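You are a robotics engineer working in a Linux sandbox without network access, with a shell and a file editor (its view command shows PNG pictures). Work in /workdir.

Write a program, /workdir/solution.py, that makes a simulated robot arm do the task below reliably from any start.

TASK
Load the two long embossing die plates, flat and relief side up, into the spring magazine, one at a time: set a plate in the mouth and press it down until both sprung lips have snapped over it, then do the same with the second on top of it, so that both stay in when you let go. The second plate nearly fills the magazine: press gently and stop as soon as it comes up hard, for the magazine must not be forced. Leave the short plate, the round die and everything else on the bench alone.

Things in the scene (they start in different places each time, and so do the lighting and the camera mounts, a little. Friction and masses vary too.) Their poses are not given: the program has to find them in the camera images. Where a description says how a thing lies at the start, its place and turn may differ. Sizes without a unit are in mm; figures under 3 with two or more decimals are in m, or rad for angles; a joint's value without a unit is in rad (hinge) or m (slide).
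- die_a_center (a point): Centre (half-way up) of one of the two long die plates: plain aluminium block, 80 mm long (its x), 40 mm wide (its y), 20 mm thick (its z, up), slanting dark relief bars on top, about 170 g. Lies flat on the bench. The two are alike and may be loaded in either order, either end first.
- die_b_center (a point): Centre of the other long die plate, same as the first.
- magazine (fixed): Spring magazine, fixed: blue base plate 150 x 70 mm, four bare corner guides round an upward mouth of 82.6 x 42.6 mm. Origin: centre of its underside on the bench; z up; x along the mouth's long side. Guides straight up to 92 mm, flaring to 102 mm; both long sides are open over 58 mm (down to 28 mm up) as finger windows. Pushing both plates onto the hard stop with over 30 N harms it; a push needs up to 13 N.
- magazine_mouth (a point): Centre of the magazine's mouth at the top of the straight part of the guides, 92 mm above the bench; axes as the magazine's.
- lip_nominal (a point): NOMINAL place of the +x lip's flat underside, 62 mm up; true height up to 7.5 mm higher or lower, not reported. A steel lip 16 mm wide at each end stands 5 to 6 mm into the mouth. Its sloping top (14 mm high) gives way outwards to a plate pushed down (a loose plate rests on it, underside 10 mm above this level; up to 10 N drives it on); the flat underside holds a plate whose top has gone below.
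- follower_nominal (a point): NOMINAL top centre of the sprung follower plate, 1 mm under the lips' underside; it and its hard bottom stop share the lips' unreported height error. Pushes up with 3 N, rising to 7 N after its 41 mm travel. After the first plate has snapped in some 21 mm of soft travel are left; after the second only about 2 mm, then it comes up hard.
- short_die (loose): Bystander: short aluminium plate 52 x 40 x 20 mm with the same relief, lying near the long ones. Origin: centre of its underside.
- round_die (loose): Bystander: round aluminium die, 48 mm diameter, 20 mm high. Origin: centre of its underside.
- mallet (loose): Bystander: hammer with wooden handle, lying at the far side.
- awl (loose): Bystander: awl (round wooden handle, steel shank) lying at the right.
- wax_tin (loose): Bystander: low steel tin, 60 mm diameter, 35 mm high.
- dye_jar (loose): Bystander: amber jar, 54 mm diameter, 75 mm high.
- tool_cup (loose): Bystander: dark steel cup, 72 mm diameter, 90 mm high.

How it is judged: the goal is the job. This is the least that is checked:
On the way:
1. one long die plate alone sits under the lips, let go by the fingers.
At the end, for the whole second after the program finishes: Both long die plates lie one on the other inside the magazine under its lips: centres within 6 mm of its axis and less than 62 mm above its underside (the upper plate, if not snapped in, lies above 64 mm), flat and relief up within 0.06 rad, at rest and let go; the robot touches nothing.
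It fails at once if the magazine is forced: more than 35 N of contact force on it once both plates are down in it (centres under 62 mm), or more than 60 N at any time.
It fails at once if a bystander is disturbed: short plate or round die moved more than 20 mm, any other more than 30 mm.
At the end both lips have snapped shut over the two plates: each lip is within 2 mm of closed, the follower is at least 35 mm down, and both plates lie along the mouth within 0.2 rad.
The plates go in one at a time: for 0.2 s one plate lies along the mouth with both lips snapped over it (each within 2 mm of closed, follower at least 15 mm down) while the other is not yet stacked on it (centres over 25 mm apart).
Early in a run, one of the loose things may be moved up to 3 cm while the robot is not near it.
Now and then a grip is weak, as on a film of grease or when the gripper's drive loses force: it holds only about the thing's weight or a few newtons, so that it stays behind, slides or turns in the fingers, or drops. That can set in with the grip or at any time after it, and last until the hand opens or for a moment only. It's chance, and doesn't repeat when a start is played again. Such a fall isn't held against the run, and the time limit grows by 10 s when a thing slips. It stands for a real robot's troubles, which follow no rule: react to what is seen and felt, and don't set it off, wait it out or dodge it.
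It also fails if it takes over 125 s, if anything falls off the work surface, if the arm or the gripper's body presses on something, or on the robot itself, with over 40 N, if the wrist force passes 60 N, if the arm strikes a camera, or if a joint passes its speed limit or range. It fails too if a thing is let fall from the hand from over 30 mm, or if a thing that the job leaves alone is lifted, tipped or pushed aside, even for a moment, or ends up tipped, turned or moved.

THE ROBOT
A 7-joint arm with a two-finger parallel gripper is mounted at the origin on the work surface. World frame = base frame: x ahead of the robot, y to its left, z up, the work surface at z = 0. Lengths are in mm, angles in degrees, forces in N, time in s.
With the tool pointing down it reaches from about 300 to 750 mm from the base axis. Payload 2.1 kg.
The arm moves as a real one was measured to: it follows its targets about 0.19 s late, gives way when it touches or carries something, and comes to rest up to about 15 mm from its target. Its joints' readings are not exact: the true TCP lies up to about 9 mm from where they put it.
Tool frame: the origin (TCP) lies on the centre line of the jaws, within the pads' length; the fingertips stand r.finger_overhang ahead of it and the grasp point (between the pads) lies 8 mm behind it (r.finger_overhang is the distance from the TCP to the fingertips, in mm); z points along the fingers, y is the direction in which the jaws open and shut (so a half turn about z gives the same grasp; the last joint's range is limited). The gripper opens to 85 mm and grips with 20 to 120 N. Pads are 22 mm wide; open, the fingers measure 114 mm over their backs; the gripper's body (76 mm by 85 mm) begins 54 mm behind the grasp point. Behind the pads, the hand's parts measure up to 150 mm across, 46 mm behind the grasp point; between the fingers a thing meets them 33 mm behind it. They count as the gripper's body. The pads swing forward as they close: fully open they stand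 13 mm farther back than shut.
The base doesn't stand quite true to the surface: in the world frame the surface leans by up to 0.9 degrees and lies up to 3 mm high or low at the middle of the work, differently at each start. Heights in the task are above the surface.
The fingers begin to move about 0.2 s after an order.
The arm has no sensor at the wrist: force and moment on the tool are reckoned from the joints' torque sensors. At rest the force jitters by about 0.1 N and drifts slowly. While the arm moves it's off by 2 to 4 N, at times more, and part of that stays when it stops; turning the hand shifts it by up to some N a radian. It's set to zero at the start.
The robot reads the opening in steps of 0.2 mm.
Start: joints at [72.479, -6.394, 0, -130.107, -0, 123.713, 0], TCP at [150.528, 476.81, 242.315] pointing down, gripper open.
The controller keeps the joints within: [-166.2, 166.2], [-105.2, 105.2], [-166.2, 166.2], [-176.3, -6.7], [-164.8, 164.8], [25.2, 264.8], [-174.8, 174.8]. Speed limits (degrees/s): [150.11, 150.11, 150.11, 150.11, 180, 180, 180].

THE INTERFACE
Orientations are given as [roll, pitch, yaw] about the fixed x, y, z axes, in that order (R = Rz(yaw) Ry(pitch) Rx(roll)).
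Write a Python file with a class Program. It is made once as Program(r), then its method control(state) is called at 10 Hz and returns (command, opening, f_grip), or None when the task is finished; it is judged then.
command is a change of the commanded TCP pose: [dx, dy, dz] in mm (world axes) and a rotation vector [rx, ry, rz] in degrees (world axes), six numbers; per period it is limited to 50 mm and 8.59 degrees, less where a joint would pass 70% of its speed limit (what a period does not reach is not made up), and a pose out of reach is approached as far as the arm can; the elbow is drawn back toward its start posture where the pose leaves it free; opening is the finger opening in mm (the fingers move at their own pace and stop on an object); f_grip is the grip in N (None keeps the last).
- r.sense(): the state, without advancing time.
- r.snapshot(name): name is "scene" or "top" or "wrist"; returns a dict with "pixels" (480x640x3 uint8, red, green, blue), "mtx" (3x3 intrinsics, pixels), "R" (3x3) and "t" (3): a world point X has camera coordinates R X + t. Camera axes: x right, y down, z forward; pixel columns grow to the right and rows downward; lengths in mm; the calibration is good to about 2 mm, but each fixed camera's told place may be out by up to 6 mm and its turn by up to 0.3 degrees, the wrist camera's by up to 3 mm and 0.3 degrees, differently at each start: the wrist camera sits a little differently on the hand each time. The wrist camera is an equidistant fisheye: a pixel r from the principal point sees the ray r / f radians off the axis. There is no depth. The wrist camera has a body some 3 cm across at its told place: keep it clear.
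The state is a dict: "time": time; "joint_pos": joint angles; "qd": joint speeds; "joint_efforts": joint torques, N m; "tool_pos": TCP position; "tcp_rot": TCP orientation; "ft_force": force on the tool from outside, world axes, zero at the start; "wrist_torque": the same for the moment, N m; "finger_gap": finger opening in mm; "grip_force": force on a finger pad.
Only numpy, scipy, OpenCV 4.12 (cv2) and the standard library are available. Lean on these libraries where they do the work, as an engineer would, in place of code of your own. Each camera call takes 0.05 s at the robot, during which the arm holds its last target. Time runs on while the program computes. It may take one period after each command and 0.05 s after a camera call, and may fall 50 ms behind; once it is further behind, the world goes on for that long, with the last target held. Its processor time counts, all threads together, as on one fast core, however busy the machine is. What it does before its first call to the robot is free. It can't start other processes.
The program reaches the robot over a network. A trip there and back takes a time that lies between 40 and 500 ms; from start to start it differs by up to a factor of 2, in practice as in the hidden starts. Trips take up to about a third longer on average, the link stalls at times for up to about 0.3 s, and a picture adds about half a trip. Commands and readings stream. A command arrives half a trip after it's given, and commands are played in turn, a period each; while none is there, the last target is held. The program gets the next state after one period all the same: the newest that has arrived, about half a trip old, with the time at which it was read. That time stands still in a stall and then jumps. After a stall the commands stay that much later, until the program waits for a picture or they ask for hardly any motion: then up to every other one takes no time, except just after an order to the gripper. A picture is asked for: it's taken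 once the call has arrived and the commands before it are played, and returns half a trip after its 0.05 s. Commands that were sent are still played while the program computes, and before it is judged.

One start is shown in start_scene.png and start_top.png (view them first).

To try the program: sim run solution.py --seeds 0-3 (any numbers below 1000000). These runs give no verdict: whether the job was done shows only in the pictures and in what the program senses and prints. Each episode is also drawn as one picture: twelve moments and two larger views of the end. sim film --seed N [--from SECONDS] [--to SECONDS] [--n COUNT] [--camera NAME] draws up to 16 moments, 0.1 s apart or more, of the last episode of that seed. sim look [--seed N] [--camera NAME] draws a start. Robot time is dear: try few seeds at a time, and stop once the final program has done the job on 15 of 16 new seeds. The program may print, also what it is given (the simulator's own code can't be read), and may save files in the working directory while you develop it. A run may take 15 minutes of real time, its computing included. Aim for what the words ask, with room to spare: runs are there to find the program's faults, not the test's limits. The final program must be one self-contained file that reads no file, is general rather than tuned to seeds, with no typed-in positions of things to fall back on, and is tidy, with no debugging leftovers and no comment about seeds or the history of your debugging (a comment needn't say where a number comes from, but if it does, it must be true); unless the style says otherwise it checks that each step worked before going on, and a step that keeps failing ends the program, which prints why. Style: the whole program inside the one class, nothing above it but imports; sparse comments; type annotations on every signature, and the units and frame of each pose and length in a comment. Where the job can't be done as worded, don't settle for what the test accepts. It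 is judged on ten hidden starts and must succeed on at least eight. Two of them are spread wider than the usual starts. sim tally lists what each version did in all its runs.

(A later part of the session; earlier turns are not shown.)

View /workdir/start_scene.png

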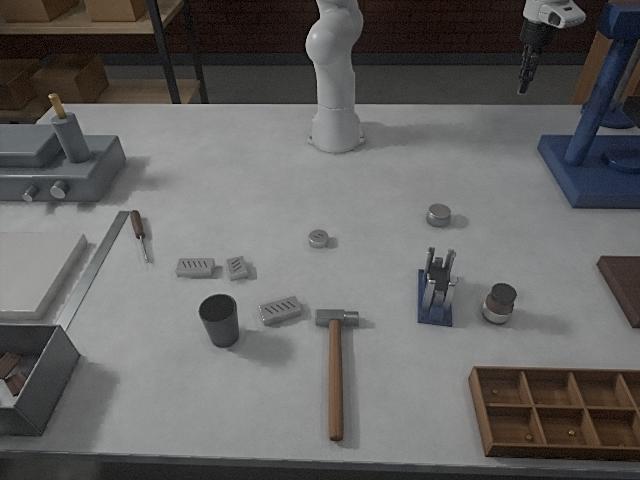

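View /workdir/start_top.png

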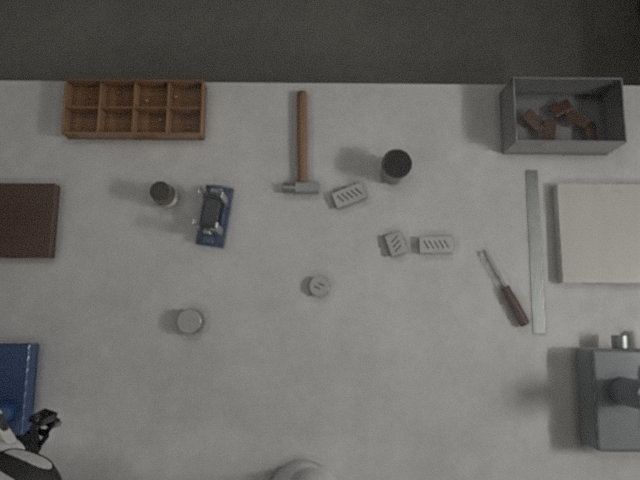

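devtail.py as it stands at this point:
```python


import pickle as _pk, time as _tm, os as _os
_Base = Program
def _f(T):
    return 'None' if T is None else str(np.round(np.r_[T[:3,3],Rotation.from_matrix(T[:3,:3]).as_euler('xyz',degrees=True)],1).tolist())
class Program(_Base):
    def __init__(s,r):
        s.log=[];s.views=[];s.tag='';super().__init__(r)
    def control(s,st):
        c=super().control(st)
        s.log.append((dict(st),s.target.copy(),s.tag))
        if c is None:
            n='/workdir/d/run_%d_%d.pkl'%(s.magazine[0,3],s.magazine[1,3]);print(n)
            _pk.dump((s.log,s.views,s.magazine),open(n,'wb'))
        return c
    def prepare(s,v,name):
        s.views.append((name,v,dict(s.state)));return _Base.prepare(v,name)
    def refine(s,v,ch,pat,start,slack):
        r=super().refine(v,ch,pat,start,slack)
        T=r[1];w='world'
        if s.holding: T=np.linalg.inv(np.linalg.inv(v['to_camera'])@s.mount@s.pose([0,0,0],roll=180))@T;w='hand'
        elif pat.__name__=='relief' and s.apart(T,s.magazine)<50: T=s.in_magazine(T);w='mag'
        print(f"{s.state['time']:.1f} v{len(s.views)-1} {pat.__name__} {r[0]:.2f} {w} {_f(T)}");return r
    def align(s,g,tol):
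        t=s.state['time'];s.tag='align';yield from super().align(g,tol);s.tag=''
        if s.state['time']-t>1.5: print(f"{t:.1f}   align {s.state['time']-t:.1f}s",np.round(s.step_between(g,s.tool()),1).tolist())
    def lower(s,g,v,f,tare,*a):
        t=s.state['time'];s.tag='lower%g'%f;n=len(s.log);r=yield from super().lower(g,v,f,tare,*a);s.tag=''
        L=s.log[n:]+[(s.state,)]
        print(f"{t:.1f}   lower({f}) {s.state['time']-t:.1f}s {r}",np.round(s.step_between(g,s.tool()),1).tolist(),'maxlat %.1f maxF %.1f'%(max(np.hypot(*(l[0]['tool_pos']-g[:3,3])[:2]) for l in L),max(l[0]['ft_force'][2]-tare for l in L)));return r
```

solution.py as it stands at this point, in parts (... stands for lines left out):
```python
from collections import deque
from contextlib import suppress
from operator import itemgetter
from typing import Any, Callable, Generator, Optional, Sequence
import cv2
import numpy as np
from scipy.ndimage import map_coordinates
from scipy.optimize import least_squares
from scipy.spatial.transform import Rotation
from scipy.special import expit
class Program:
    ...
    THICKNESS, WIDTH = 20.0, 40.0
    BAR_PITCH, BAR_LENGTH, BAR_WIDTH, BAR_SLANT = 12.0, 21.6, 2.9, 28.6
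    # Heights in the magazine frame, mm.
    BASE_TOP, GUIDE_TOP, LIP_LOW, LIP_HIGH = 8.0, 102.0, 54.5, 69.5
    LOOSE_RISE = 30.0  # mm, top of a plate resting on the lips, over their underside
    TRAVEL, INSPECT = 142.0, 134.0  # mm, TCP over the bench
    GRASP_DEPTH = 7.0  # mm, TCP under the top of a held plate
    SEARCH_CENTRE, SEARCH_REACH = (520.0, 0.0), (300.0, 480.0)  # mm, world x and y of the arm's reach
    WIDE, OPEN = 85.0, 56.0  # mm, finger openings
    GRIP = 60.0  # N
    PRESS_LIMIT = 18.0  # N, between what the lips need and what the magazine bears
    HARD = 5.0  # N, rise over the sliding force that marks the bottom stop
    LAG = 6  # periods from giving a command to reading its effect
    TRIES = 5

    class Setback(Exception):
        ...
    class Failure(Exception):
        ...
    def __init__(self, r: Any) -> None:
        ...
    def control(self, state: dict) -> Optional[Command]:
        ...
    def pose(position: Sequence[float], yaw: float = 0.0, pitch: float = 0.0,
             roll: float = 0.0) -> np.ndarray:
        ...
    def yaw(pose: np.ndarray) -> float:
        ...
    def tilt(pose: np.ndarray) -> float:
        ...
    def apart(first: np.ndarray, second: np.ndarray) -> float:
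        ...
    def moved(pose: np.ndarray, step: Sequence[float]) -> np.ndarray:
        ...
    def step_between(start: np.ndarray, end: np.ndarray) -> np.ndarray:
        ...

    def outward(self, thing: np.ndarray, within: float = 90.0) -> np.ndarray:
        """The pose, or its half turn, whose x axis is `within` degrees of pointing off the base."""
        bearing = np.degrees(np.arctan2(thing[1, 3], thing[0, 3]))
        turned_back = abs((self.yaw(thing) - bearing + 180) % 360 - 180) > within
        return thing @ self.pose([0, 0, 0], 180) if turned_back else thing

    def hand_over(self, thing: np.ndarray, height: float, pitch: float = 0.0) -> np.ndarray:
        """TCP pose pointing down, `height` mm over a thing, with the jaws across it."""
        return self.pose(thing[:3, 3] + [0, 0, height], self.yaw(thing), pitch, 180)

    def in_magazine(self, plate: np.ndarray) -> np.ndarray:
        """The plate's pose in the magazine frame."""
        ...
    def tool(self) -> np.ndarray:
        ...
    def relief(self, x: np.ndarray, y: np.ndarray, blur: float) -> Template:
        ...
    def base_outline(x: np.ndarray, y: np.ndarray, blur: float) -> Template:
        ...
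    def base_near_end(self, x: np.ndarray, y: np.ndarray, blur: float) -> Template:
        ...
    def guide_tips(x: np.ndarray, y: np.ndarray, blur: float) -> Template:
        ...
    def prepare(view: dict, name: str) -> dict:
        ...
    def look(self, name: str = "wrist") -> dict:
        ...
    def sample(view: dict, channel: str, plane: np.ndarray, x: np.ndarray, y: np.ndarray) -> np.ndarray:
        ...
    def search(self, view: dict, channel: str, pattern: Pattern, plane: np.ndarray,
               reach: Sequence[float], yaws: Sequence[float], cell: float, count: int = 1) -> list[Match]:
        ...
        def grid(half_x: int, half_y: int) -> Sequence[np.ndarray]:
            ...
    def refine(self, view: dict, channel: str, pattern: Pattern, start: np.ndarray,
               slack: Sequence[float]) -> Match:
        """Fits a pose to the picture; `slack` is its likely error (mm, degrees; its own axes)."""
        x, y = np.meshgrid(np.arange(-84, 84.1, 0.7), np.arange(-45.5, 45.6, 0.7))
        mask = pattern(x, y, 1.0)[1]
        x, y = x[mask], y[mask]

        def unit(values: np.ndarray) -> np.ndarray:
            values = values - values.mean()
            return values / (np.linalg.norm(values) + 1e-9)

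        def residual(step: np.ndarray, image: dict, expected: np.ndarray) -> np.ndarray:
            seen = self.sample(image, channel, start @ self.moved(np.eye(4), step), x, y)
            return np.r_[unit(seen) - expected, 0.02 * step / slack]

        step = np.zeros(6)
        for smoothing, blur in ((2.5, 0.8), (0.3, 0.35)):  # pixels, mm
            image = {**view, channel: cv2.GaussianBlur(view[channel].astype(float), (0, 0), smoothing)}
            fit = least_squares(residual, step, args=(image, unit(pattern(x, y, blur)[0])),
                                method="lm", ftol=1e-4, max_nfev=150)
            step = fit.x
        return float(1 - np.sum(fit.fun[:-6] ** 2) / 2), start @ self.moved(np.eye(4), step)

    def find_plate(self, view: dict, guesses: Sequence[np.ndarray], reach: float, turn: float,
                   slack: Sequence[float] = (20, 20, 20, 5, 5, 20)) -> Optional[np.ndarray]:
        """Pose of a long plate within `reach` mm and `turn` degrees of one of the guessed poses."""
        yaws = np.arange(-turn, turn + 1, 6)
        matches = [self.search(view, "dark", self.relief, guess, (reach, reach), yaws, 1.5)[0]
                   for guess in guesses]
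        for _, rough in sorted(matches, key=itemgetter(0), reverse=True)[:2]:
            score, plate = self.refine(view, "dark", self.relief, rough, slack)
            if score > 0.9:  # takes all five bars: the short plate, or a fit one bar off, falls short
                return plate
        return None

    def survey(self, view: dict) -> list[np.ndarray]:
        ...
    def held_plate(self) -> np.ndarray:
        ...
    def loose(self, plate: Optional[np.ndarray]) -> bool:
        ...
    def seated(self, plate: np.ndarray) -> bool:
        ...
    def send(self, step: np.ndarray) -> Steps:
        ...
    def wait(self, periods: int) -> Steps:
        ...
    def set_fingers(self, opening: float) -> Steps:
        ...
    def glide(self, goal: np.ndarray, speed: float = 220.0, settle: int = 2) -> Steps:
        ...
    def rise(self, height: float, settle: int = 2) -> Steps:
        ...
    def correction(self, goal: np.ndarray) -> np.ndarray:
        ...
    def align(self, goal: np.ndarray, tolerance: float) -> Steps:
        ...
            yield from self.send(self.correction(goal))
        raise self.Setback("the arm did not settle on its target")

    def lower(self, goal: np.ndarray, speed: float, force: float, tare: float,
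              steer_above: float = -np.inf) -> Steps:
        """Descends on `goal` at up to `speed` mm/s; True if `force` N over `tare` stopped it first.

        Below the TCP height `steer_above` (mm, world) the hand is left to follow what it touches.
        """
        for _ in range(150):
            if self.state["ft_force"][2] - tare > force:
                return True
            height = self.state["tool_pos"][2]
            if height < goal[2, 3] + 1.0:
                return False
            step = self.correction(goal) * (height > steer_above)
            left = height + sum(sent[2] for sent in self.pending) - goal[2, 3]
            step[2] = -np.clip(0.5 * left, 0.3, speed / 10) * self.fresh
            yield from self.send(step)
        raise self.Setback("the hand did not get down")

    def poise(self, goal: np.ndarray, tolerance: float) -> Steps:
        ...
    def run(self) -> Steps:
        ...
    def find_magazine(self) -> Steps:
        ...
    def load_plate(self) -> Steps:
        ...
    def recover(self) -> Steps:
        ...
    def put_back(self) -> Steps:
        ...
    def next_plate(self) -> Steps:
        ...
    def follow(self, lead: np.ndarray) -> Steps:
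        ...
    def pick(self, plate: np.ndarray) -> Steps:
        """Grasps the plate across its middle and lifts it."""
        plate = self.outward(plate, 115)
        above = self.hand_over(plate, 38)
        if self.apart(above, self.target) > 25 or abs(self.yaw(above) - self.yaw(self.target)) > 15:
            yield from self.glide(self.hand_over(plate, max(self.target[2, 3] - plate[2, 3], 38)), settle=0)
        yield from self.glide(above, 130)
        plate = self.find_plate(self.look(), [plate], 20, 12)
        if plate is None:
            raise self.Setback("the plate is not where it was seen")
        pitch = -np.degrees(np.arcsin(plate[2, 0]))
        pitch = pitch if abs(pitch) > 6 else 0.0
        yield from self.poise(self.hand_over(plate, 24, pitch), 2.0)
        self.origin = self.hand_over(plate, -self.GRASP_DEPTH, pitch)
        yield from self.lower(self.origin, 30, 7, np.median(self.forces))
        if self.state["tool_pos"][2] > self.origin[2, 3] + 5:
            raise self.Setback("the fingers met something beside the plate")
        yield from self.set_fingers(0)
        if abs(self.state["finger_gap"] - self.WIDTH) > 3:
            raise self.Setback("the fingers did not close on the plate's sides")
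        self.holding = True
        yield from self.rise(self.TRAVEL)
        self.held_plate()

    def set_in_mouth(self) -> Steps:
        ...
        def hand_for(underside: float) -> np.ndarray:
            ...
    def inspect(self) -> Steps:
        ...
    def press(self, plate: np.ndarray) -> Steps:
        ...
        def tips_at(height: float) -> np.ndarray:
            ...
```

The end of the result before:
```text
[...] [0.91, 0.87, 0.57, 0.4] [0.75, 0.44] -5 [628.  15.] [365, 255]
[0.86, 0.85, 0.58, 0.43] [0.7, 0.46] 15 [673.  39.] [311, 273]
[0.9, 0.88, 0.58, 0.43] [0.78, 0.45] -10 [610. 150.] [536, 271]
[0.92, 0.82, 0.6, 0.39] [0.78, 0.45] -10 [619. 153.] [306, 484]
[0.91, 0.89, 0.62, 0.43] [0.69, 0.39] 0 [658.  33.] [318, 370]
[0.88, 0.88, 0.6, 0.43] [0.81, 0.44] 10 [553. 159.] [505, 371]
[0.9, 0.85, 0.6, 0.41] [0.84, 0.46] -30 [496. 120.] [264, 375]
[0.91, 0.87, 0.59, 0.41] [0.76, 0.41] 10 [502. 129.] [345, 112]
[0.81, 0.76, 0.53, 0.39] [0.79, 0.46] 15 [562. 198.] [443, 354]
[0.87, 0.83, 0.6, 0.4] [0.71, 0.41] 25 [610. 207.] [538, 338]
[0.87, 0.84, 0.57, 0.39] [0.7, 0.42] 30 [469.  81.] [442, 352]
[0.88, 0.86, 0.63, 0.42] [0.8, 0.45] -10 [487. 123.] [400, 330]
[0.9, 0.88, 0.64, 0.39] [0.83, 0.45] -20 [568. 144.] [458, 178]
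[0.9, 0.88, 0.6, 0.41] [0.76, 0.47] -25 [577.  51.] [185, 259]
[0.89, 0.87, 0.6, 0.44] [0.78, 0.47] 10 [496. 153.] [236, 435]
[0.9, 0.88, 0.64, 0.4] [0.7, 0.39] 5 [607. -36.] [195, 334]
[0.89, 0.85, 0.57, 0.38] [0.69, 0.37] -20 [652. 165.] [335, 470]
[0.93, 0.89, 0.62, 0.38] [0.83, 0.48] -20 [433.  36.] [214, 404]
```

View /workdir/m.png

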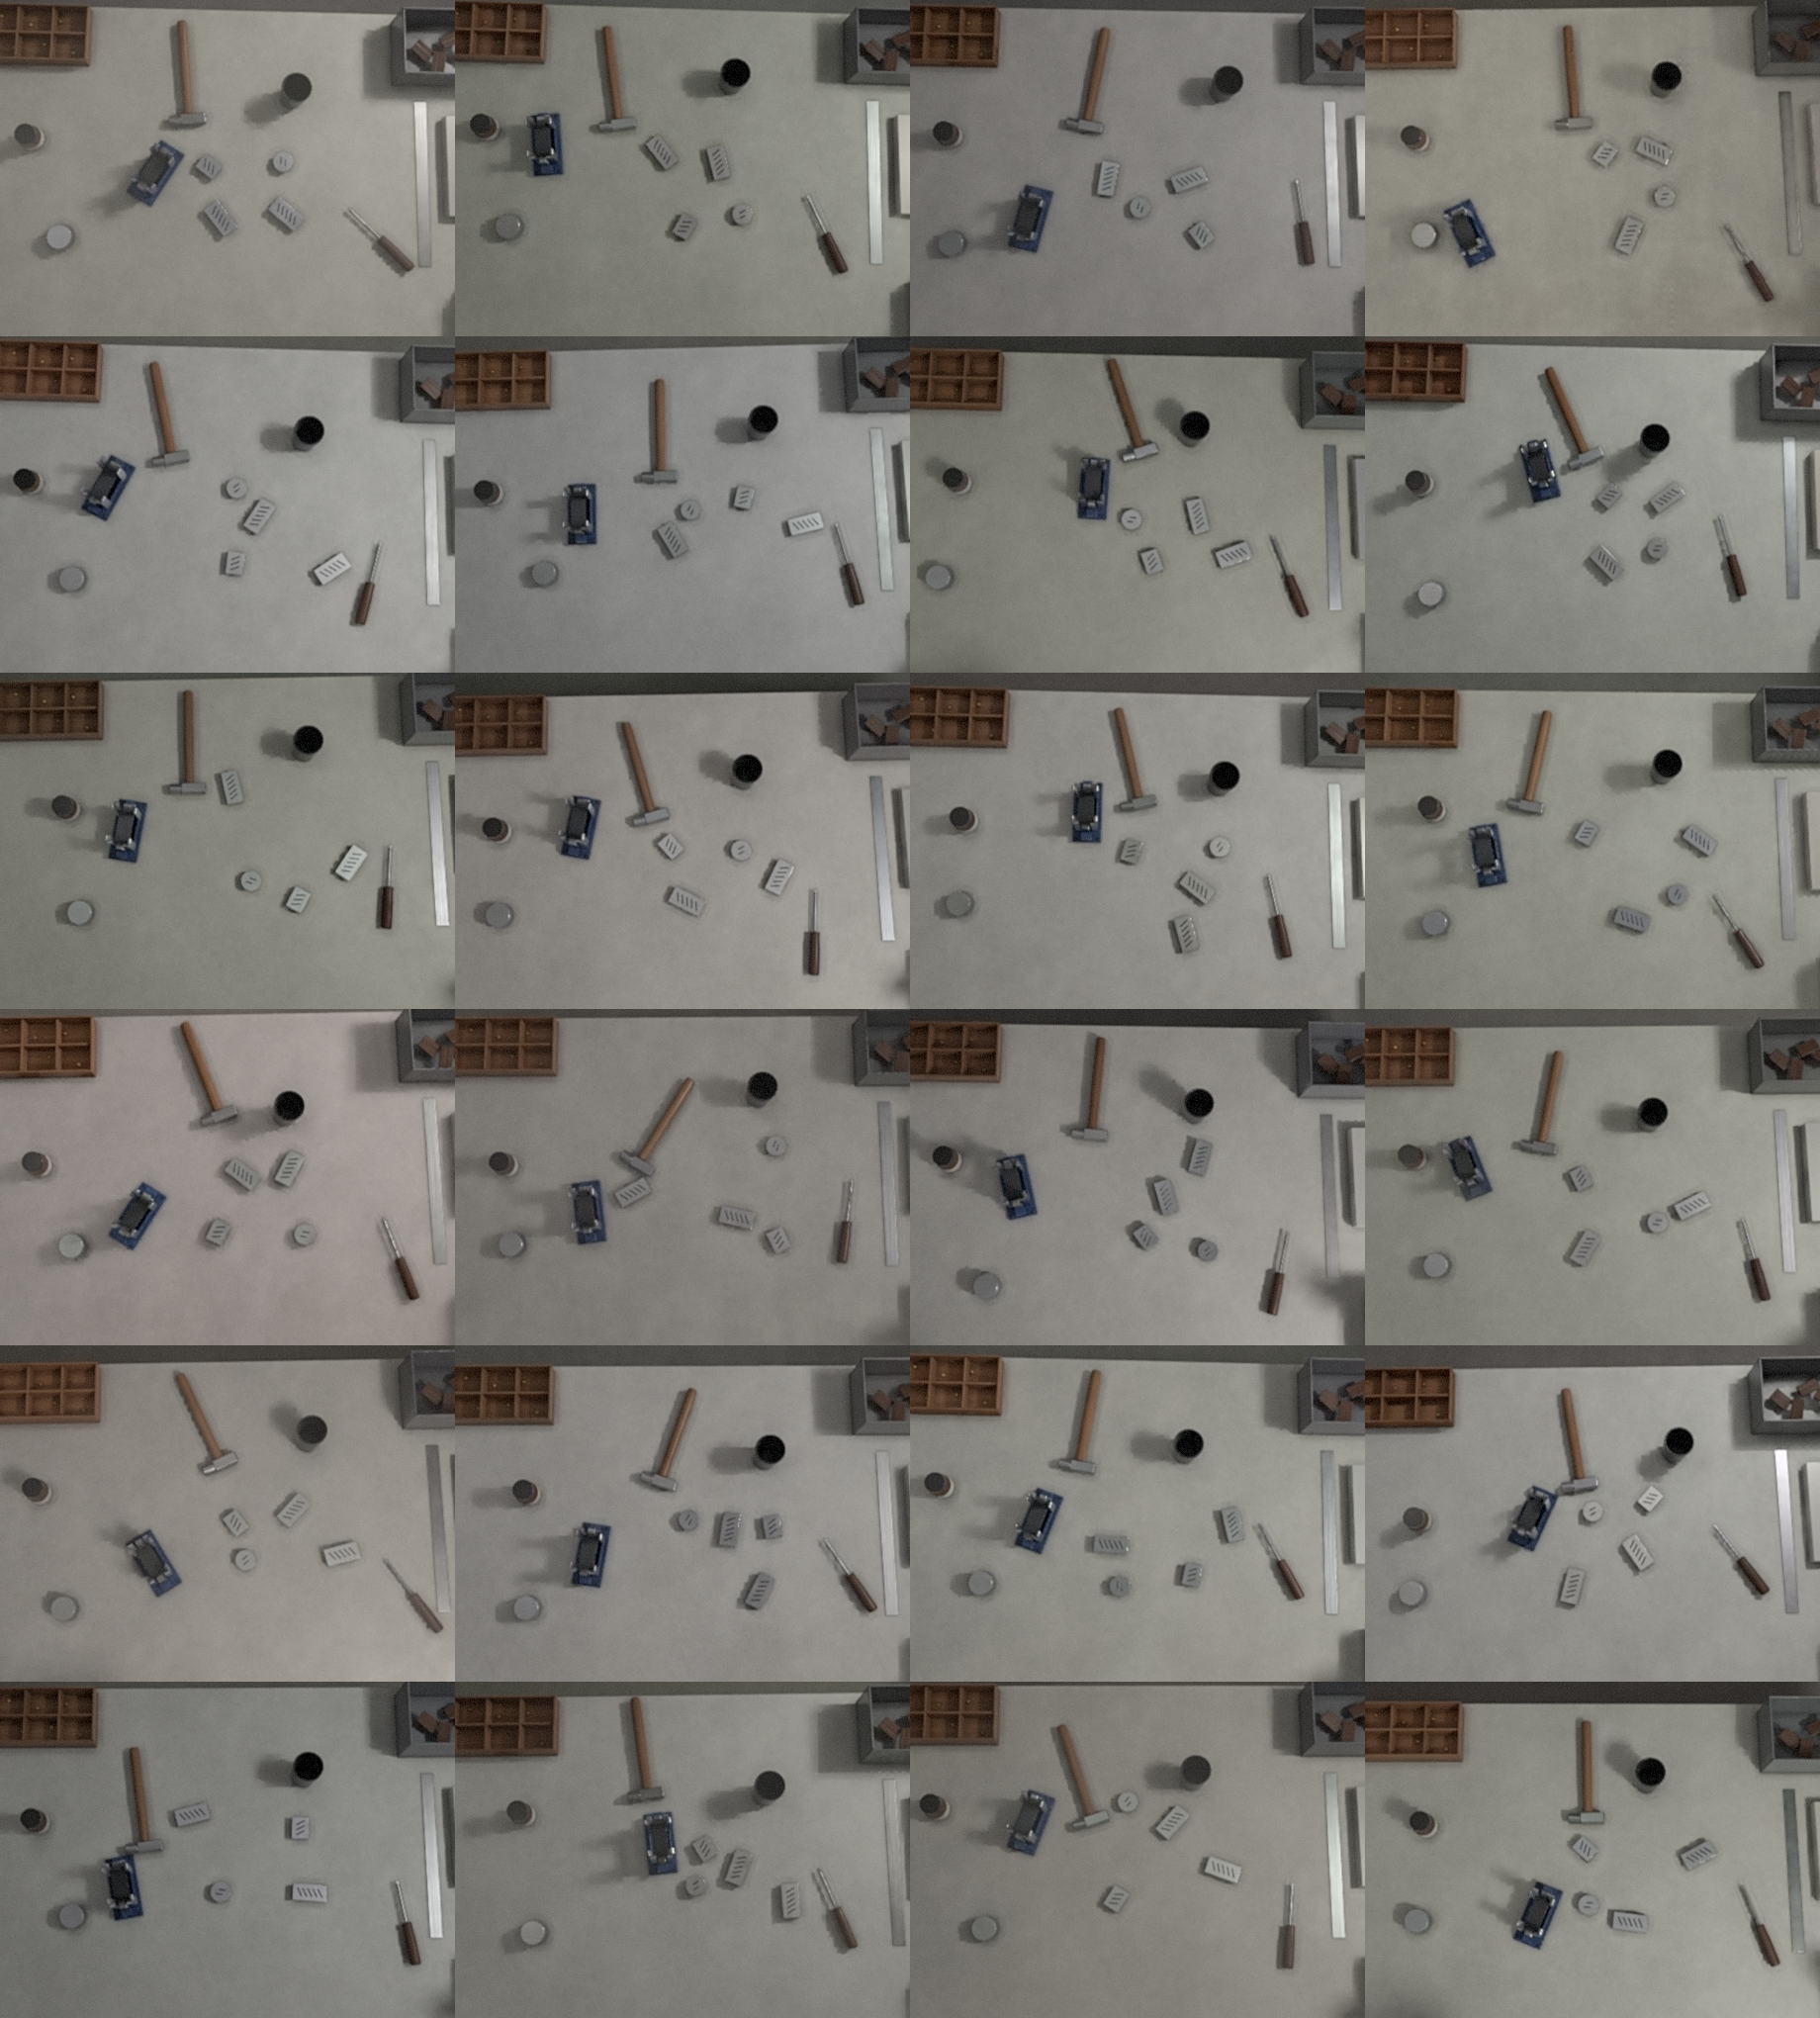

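```bash
cd /workdir; cat > v10.py <<'E'
exec(open('v4.py').read().split('for k in')[0])
L=open('looks.txt').read().split();T=[]
for k in (2,4,5,13,21,17):
    px=cv2.imread(L[k]);v=P.prepare({**sh[0][1],'pixels':px[...,::-1]},'top');v['g']=px.mean(2)
    for s,p in P.search(v,'dark',P.relief,P.pose([520,0,20]),(300,480),np.arange(-90,90,6),2,2):
        p=P.refine(v,'dark',P.relief,p,(9,9,.01,.01,.01,9))[1]
        x,y=np.meshgrid(np.arange(-80,80,.5),np.arange(80,-80,-.5))
        I=cv2.cvtColor(np.clip(P.sample(v,'g',p,x,y)*1.5,0,255).astype('u1'),8)
        for sg in(1,-1): cv2.rectangle(I,(138,160+sg*56),(182,160+sg*85),(0,0,255))
        T.append(I)
A=np.vstack([np.hstack(T[:6]),np.hstack(T[6:])])
V=pickle.load(open('d/run_682_41.pkl','rb'))[1];V2=pickle.load(open('d/run_570_-6.pkl','rb'))[1];V3=pickle.load(open('d/run_415_107.pkl','rb'))[1]
c=lambda v:cv2.resize(v[1]['pixels'][190:430,170:490,::-1],None,fx=2,fy=2,interpolation=cv2.INTER_CUBIC)
cv2.imwrite('m.png',np.vstack([A,np.hstack([c(V[4]),c(V[5]),c(V[7])]),np.hstack([c(V[1]),c(V2[13]),c(V3[13])])]))
E
python3 v10.py
```

View /workdir/m.png

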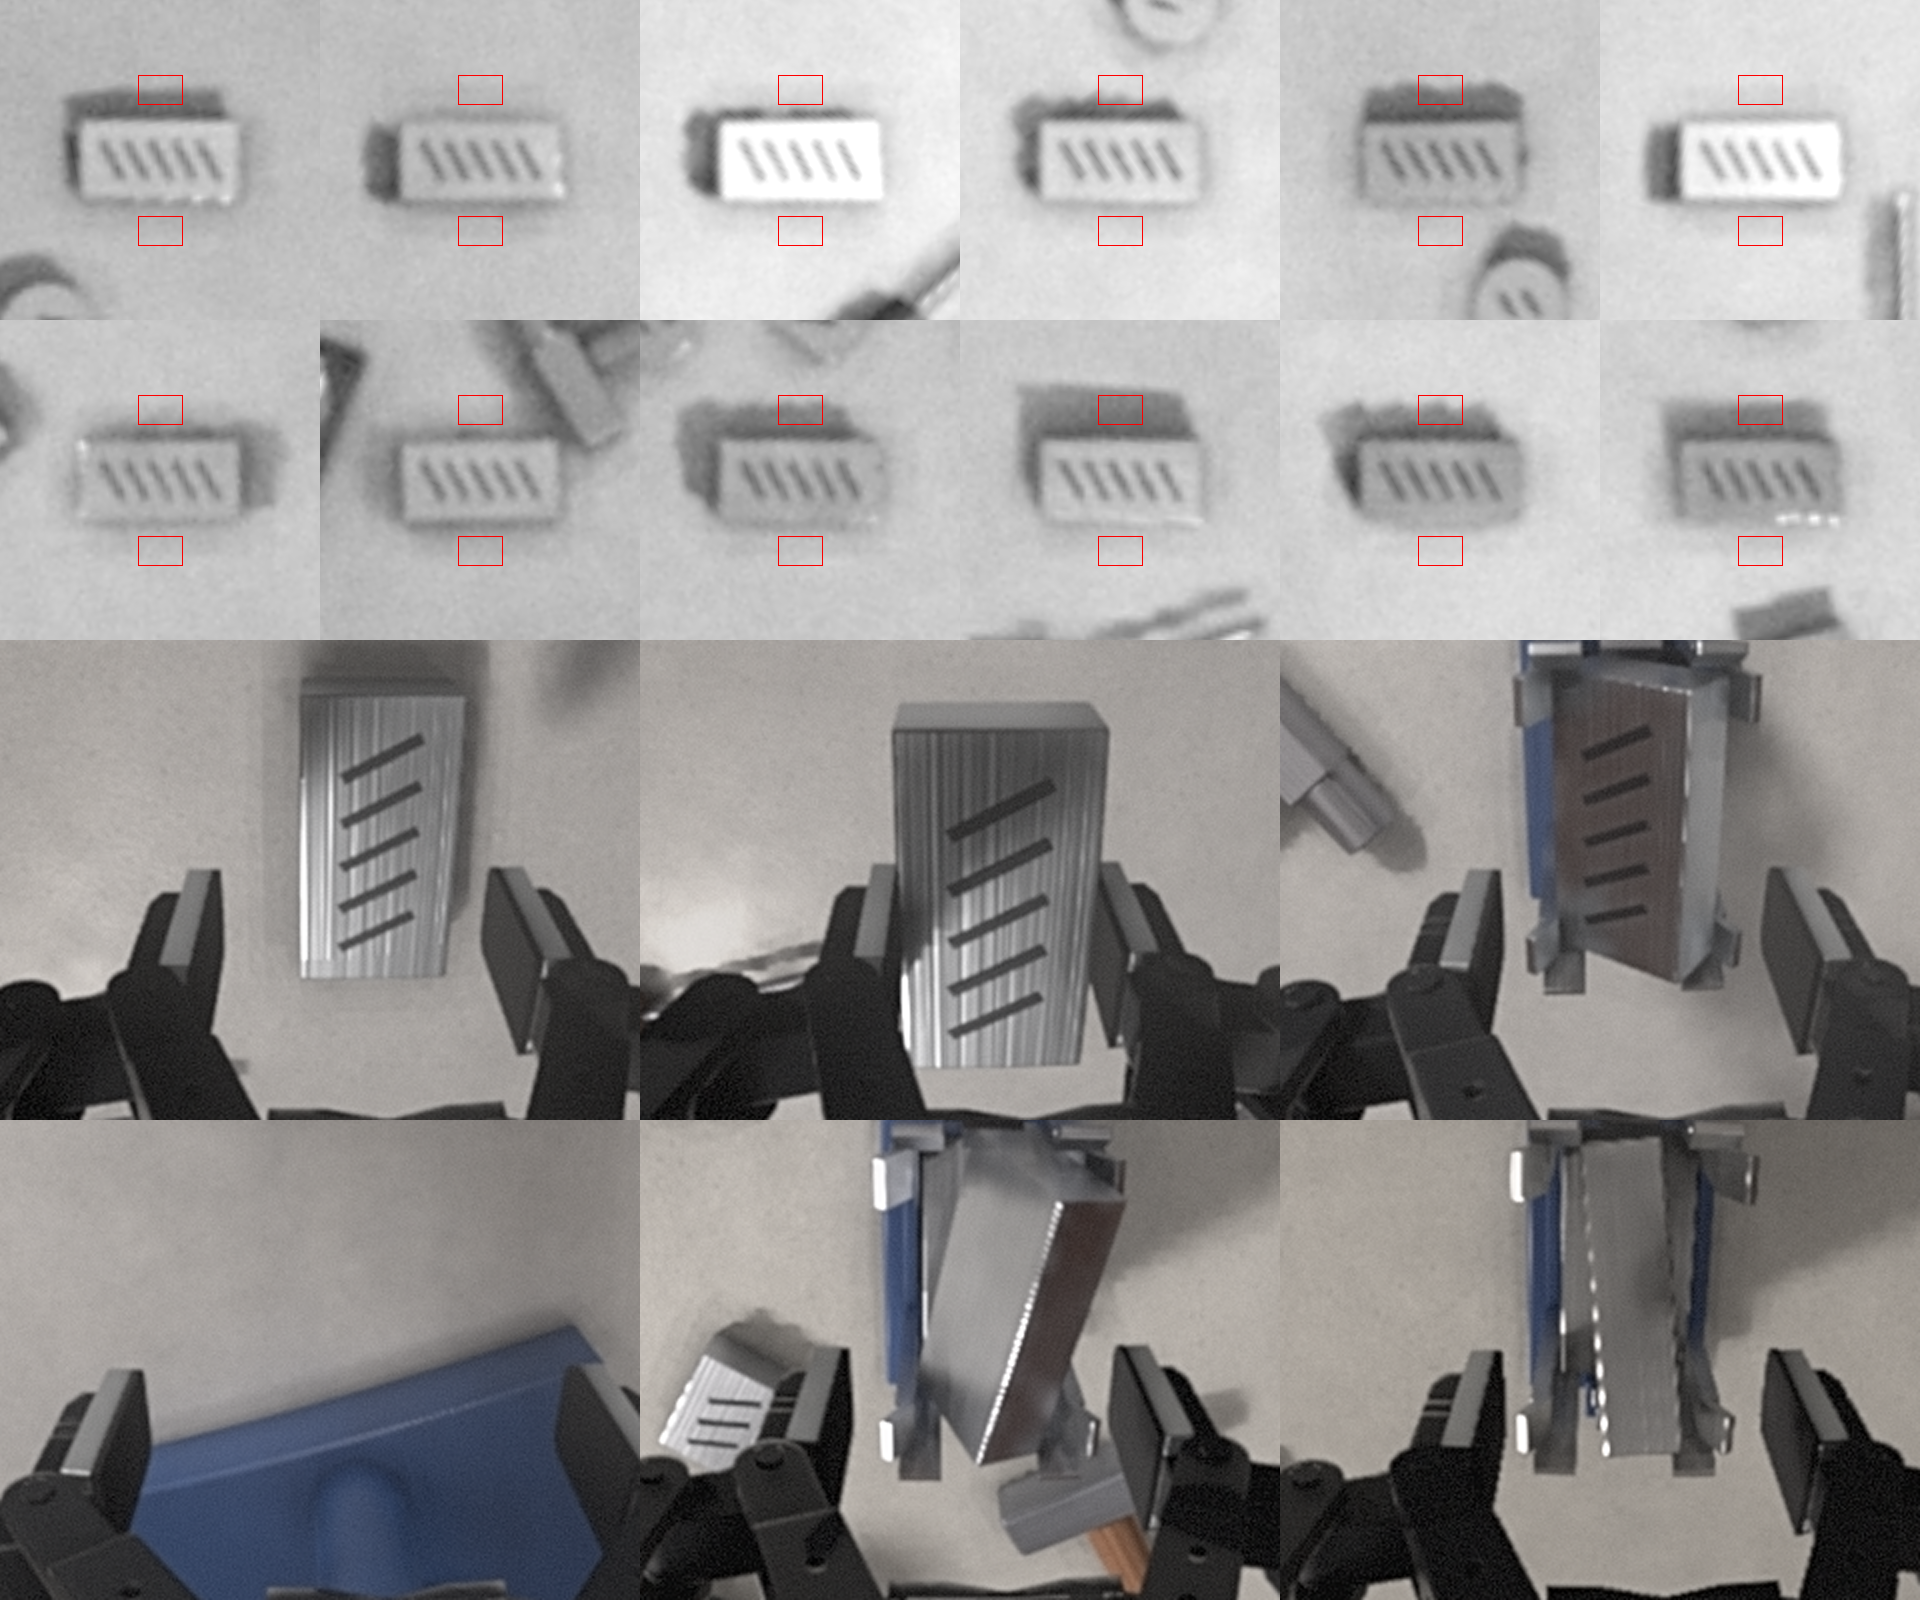

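```bash
cd /workdir; python3 - <<'E'
s=open('solution.py').read()
def rep(a,b):
    global s
    assert a in s,a
    s=s.replace(a,b)
rep("85.0, 56.0","85.0, 54.0")
rep('''               slack: Sequence[float]) -> Match:
        """Fits a pose to the picture; `slack` is its likely error (mm, degrees; its own axes)."""
''','''               slack: Sequence[float], brushed: bool = False) -> Match:
        """Fits a pose to the picture; `slack` is its likely error (mm, degrees; its own axes).

        On a `brushed` face, the streaks that run along x are taken out.
        """
''')
rep('''        x, y = x[mask], y[mask]

        def unit(values: np.ndarray) -> np.ndarray:
            values = values - values.mean()
''','''        x, y = x[mask], y[mask]
        _, group, size = np.unique(y * brushed, return_inverse=True, return_counts=True)

        def unit(values: np.ndarray) -> np.ndarray:
            values = values - (np.bincount(group, values) / size)[group]
''')
rep('''rough, slack)
            if score > 0.9:  # takes all five bars: the short plate, or a fit one bar off, falls short
                return plate
        return None
''','''rough, slack, brushed=True)
            if score > 0.8 and self.has_five_bars(view, plate):
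                return plate
        return None

    def has_five_bars(self, view: dict, plate: np.ndarray) -> bool:
        """Tells a long plate from the short one, and a true fit from one that is a bar off."""
        middle, y = np.meshgrid(np.arange(-2, 3) * self.BAR_PITCH, np.arange(-8.0, 8.1))
        x = middle - y * np.tan(np.radians(self.BAR_SLANT))
        before, bar, behind = (self.sample(view, "dark", plate, x + dx, y) for dx in (-4, 0, 4))
        contrast = np.median(bar - (before + behind) / 2, axis=0)
        return bool(contrast.min() > 0.25 * np.median(contrast))
''')
rep('''    def hand_over(self, thing: np.ndarray, height: float, pitch: float = 0.0) -> np.ndarray:''','''    def hand_over(self, thing: np.ndarray, height: float) -> np.ndarray:''')
rep("self.yaw(thing), pitch, 180)","self.yaw(thing), roll=180)")
rep('''              steer_above: float = -np.inf) -> Steps:''','''              steer_above: float = -np.inf, down: Sequence[float] = (0, 0, -1)) -> Steps:''')
rep('''        Below the TCP height `steer_above` (mm, world) the hand is left to follow what it touches.
''','''        The hand moves along the world direction `down`. Below the TCP height `steer_above`
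        (mm, world) it is left to follow what it touches.
''')
rep('''            height = self.state["tool_pos"][2]
            if height < goal[2, 3] + 1.0:
                return False
            step = self.correction(goal) * (height > steer_above)
            left = height + sum(sent[2] for sent in self.pending) - goal[2, 3]
            step[2] = -np.clip(0.5 * left, 0.3, speed / 10) * self.fresh
''','''            left = (goal[:3, 3] - self.state["tool_pos"]) @ down
            if left < 1.0:
                return False
            left -= np.sum(self.pending, axis=0)[:3] @ down
            advance = np.clip(0.5 * left, 0.3, speed / 10) * self.fresh
            step = self.correction(goal) * (self.state["tool_pos"][2] > steer_above)
            step[:3] += np.multiply(down, advance - step[:3] @ down)
''')
rep('''        pitch = -np.degrees(np.arcsin(plate[2, 0]))
        pitch = pitch if abs(pitch) > 6 else 0.0
        yield from self.poise(self.hand_over(plate, 24, pitch), 2.0)
        self.origin = self.hand_over(plate, -self.GRASP_DEPTH, pitch)
        yield from self.lower(self.origin, 30, 7, np.median(self.forces))
        if self.state["tool_pos"][2] > self.origin[2, 3] + 5:
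''','''        if self.tilt(plate) > 7:
            self.origin = plate @ self.pose([0, 0, -self.GRASP_DEPTH], roll=180)
            yield from self.glide(self.origin @ self.pose([0, 0, -42]), 30, self.LAG)
        else:
            self.origin = self.hand_over(plate, -self.GRASP_DEPTH)
        yield from self.poise(self.origin @ self.pose([0, 0, -31]), 2.0)
        yield from self.lower(self.origin, 30, 7, np.median(self.forces), down=self.origin[:3, 2])
        if np.linalg.norm(self.state["tool_pos"] - self.origin[:3, 3]) > 6:
''')
open('solution.py','w').write(s)
d=open('devtail.py').read()
d=d.replace("start,slack):","start,slack,brushed=False):").replace("start,slack)\n","start,slack,brushed)\n")
open('devtail.py','w').write(d)
E
cat > v11.py <<'E'
exec(open('v4.py').read().split('for k in')[0])
import glob
res=[]
def con(view,plate):
    middle,y=np.meshgrid(np.arange(-2,3)*12,np.arange(-8.,8.1));x=middle-y*np.tan(.5)
    a,b,c=(P.sample(view,'dark',plate,x+d,y) for d in(-4,0,4));k=np.median(b-(a+c)/2,axis=0);return k.min()/np.median(k),np.median(k)
for n in sorted(glob.glob('d/run*')):
    log,V,M=pickle.load(open(n,'rb'))
    for i,(name,im,st) in enumerate(V):
        if name!='wrist' or i<2: continue
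        v=P.prepare(im,name);T=P.pose(st['tool_pos'],st['tcp_rot'][2])
        if abs(st['finger_gap']-39)<2: g=[T@P.pose([0,0,6])];r,yw=15,[0]
        elif P.apart(T,M)<15: g=[M@P.pose([0,0,h]) for h in range(56,130,12)];r,yw=12,[0]
        else: g=[P.pose([*T[:2,3],20],P.yaw(T))];r,yw=100,np.arange(-90,90,6)
        ms=sorted([m for q in g for m in P.search(v,'dark',P.relief,q,(r,r),yw,1.5,2 if r>50 else 1)],key=lambda m:-m[0])[:2 if r>50 else 1]
        for m in ms:
            s,p=P.refine(v,'dark',P.relief,m[1],(20,20,20,5,5,20),True)
            if s>.6:
                res.append((round(s,2),*np.round(con(v,p),2).tolist(),n[6:-4],i,'t'))
            if s>.9:
                s,p=P.refine(v,'dark',P.relief,p@P.pose([12,0,0]),(20,20,20,5,5,20),True)
                res.append((round(s,2),*np.round(con(v,p),2).tolist(),n[6:-4],i,'shift'))
t=sorted(r for r in res if r[-1]=='t');print(len(t));print(*t[:45],sep='\n');print('min ratio of good',sorted(r[1] for r in t if r[0]>.9)[:6])
sh_=[r for r in res if r[-1]=='shift'];print('shifted',max(r[0] for r in sh_),sorted(r[1] for r in sh_)[-4:])
E
python3 v11.py
```

```text
130
(0.64, -0.019999999552965164, 0.07000000029802322, '415_107', 6, 't')
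(0.66, -0.0, 0.4699999988079071, '415_107', 9, 't')
(0.68, -0.019999999552965164, 0.5199999809265137, '642_202', 8, 't')
(0.69, -0.03999999910593033, 0.5799999833106995, '642_202', 9, 't')
(0.69, -0.019999999552965164, 0.4099999964237213, '682_41', 2, 't')
(0.69, -0.009999999776482582, 0.5400000214576721, '559_48', 2, 't')
(0.7, -0.029999999329447746, 0.4699999988079071, '415_107', 17, 't')
(0.7, -0.029999999329447746, 0.47999998927116394, '415_107', 15, 't')
(0.93, 0.5799999833106995, 0.44999998807907104, '682_41', 5, 't')
(0.94, 0.7599999904632568, 0.5, '570_-6', 4, 't')
(0.95, 0.8399999737739563, 0.3199999928474426, '682_41', 14, 't')
(0.95, 0.8799999952316284, 0.3100000023841858, '682_41', 9, 't')
(0.95, 0.8999999761581421, 0.3100000023841858, '682_41', 17, 't')
(0.97, 0.9300000071525574, 0.4399999976158142, '682_41', 4, 't')
(0.97, 0.9399999976158142, 0.6100000143051147, '598_278', 10, 't')
(0.97, 0.949999988079071, 0.44999998807907104, '682_41', 6, 't')
(0.98, 0.7799999713897705, 0.5600000023841858, '559_48', 3, 't')
(0.98, 0.8299999833106995, 0.5899999737739563, '523_85', 10, 't')
(0.98, 0.8399999737739563, 0.5600000023841858, '559_48', 4, 't')
(0.98, 0.8700000047683716, 0.33000001311302185, '682_41', 15, 't')
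(0.98, 0.8700000047683716, 0.33000001311302185, '682_41', 16, 't')
(0.98, 0.8899999856948853, 0.5799999833106995, '627_203', 12, 't')
(0.98, 0.8899999856948853, 0.6299999952316284, '609_285', 9, 't')
(0.98, 0.8999999761581421, 0.5099999904632568, '570_-6', 11, 't')
(0.98, 0.8999999761581421, 0.5400000214576721, '570_-6', 5, 't')
(0.98, 0.8999999761581421, 0.5799999833106995, '627_203', 16, 't')
(0.98, 0.9100000262260437, 0.5, '627_203', 15, 't')
(0.98, 0.9100000262260437, 0.5799999833106995, '627_203', 22, 't')
(0.98, 0.9200000166893005, 0.5099999904632568, '627_203', 9, 't')
(0.98, 0.9200000166893005, 0.5699999928474426, '642_202', 10, 't')
(0.98, 0.9200000166893005, 0.5799999833106995, '523_85', 11, 't')
(0.98, 0.9200000166893005, 0.6299999952316284, '609_285', 5, 't')
(0.98, 0.9300000071525574, 0.5799999833106995, '627_203', 17, 't')
(0.98, 0.9399999976158142, 0.47999998927116394, '627_203', 14, 't')
(0.98, 0.9399999976158142, 0.5, '627_203', 5, 't')
(0.98, 0.9399999976158142, 0.5099999904632568, '570_-6', 6, 't')
(0.98, 0.949999988079071, 0.33000001311302185, '682_41', 11, 't')
(0.98, 0.949999988079071, 0.5699999928474426, '598_278', 8, 't')
(0.98, 0.9599999785423279, 0.3199999928474426, '682_41', 10, 't')
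(0.98, 0.9599999785423279, 0.33000001311302185, '682_41', 8, 't')
(0.98, 0.9700000286102295, 0.33000001311302185, '682_41', 7, 't')
(0.98, 0.9700000286102295, 0.5699999928474426, '559_48', 10, 't')
(0.98, 0.9700000286102295, 0.5799999833106995, '642_202', 4, 't')
(0.98, 0.9700000286102295, 0.6200000047683716, '598_278', 9, 't')
(0.98, 0.9800000190734863, 0.33000001311302185, '682_41', 13, 't')
min ratio of good [0.5799999833106995, 0.7599999904632568, 0.7799999713897705, 0.8299999833106995, 0.8399999737739563, 0.8399999737739563]
shifted 0.87 [0.029999999329447746, 0.029999999329447746, 0.029999999329447746, 0.05000000074505806]
```

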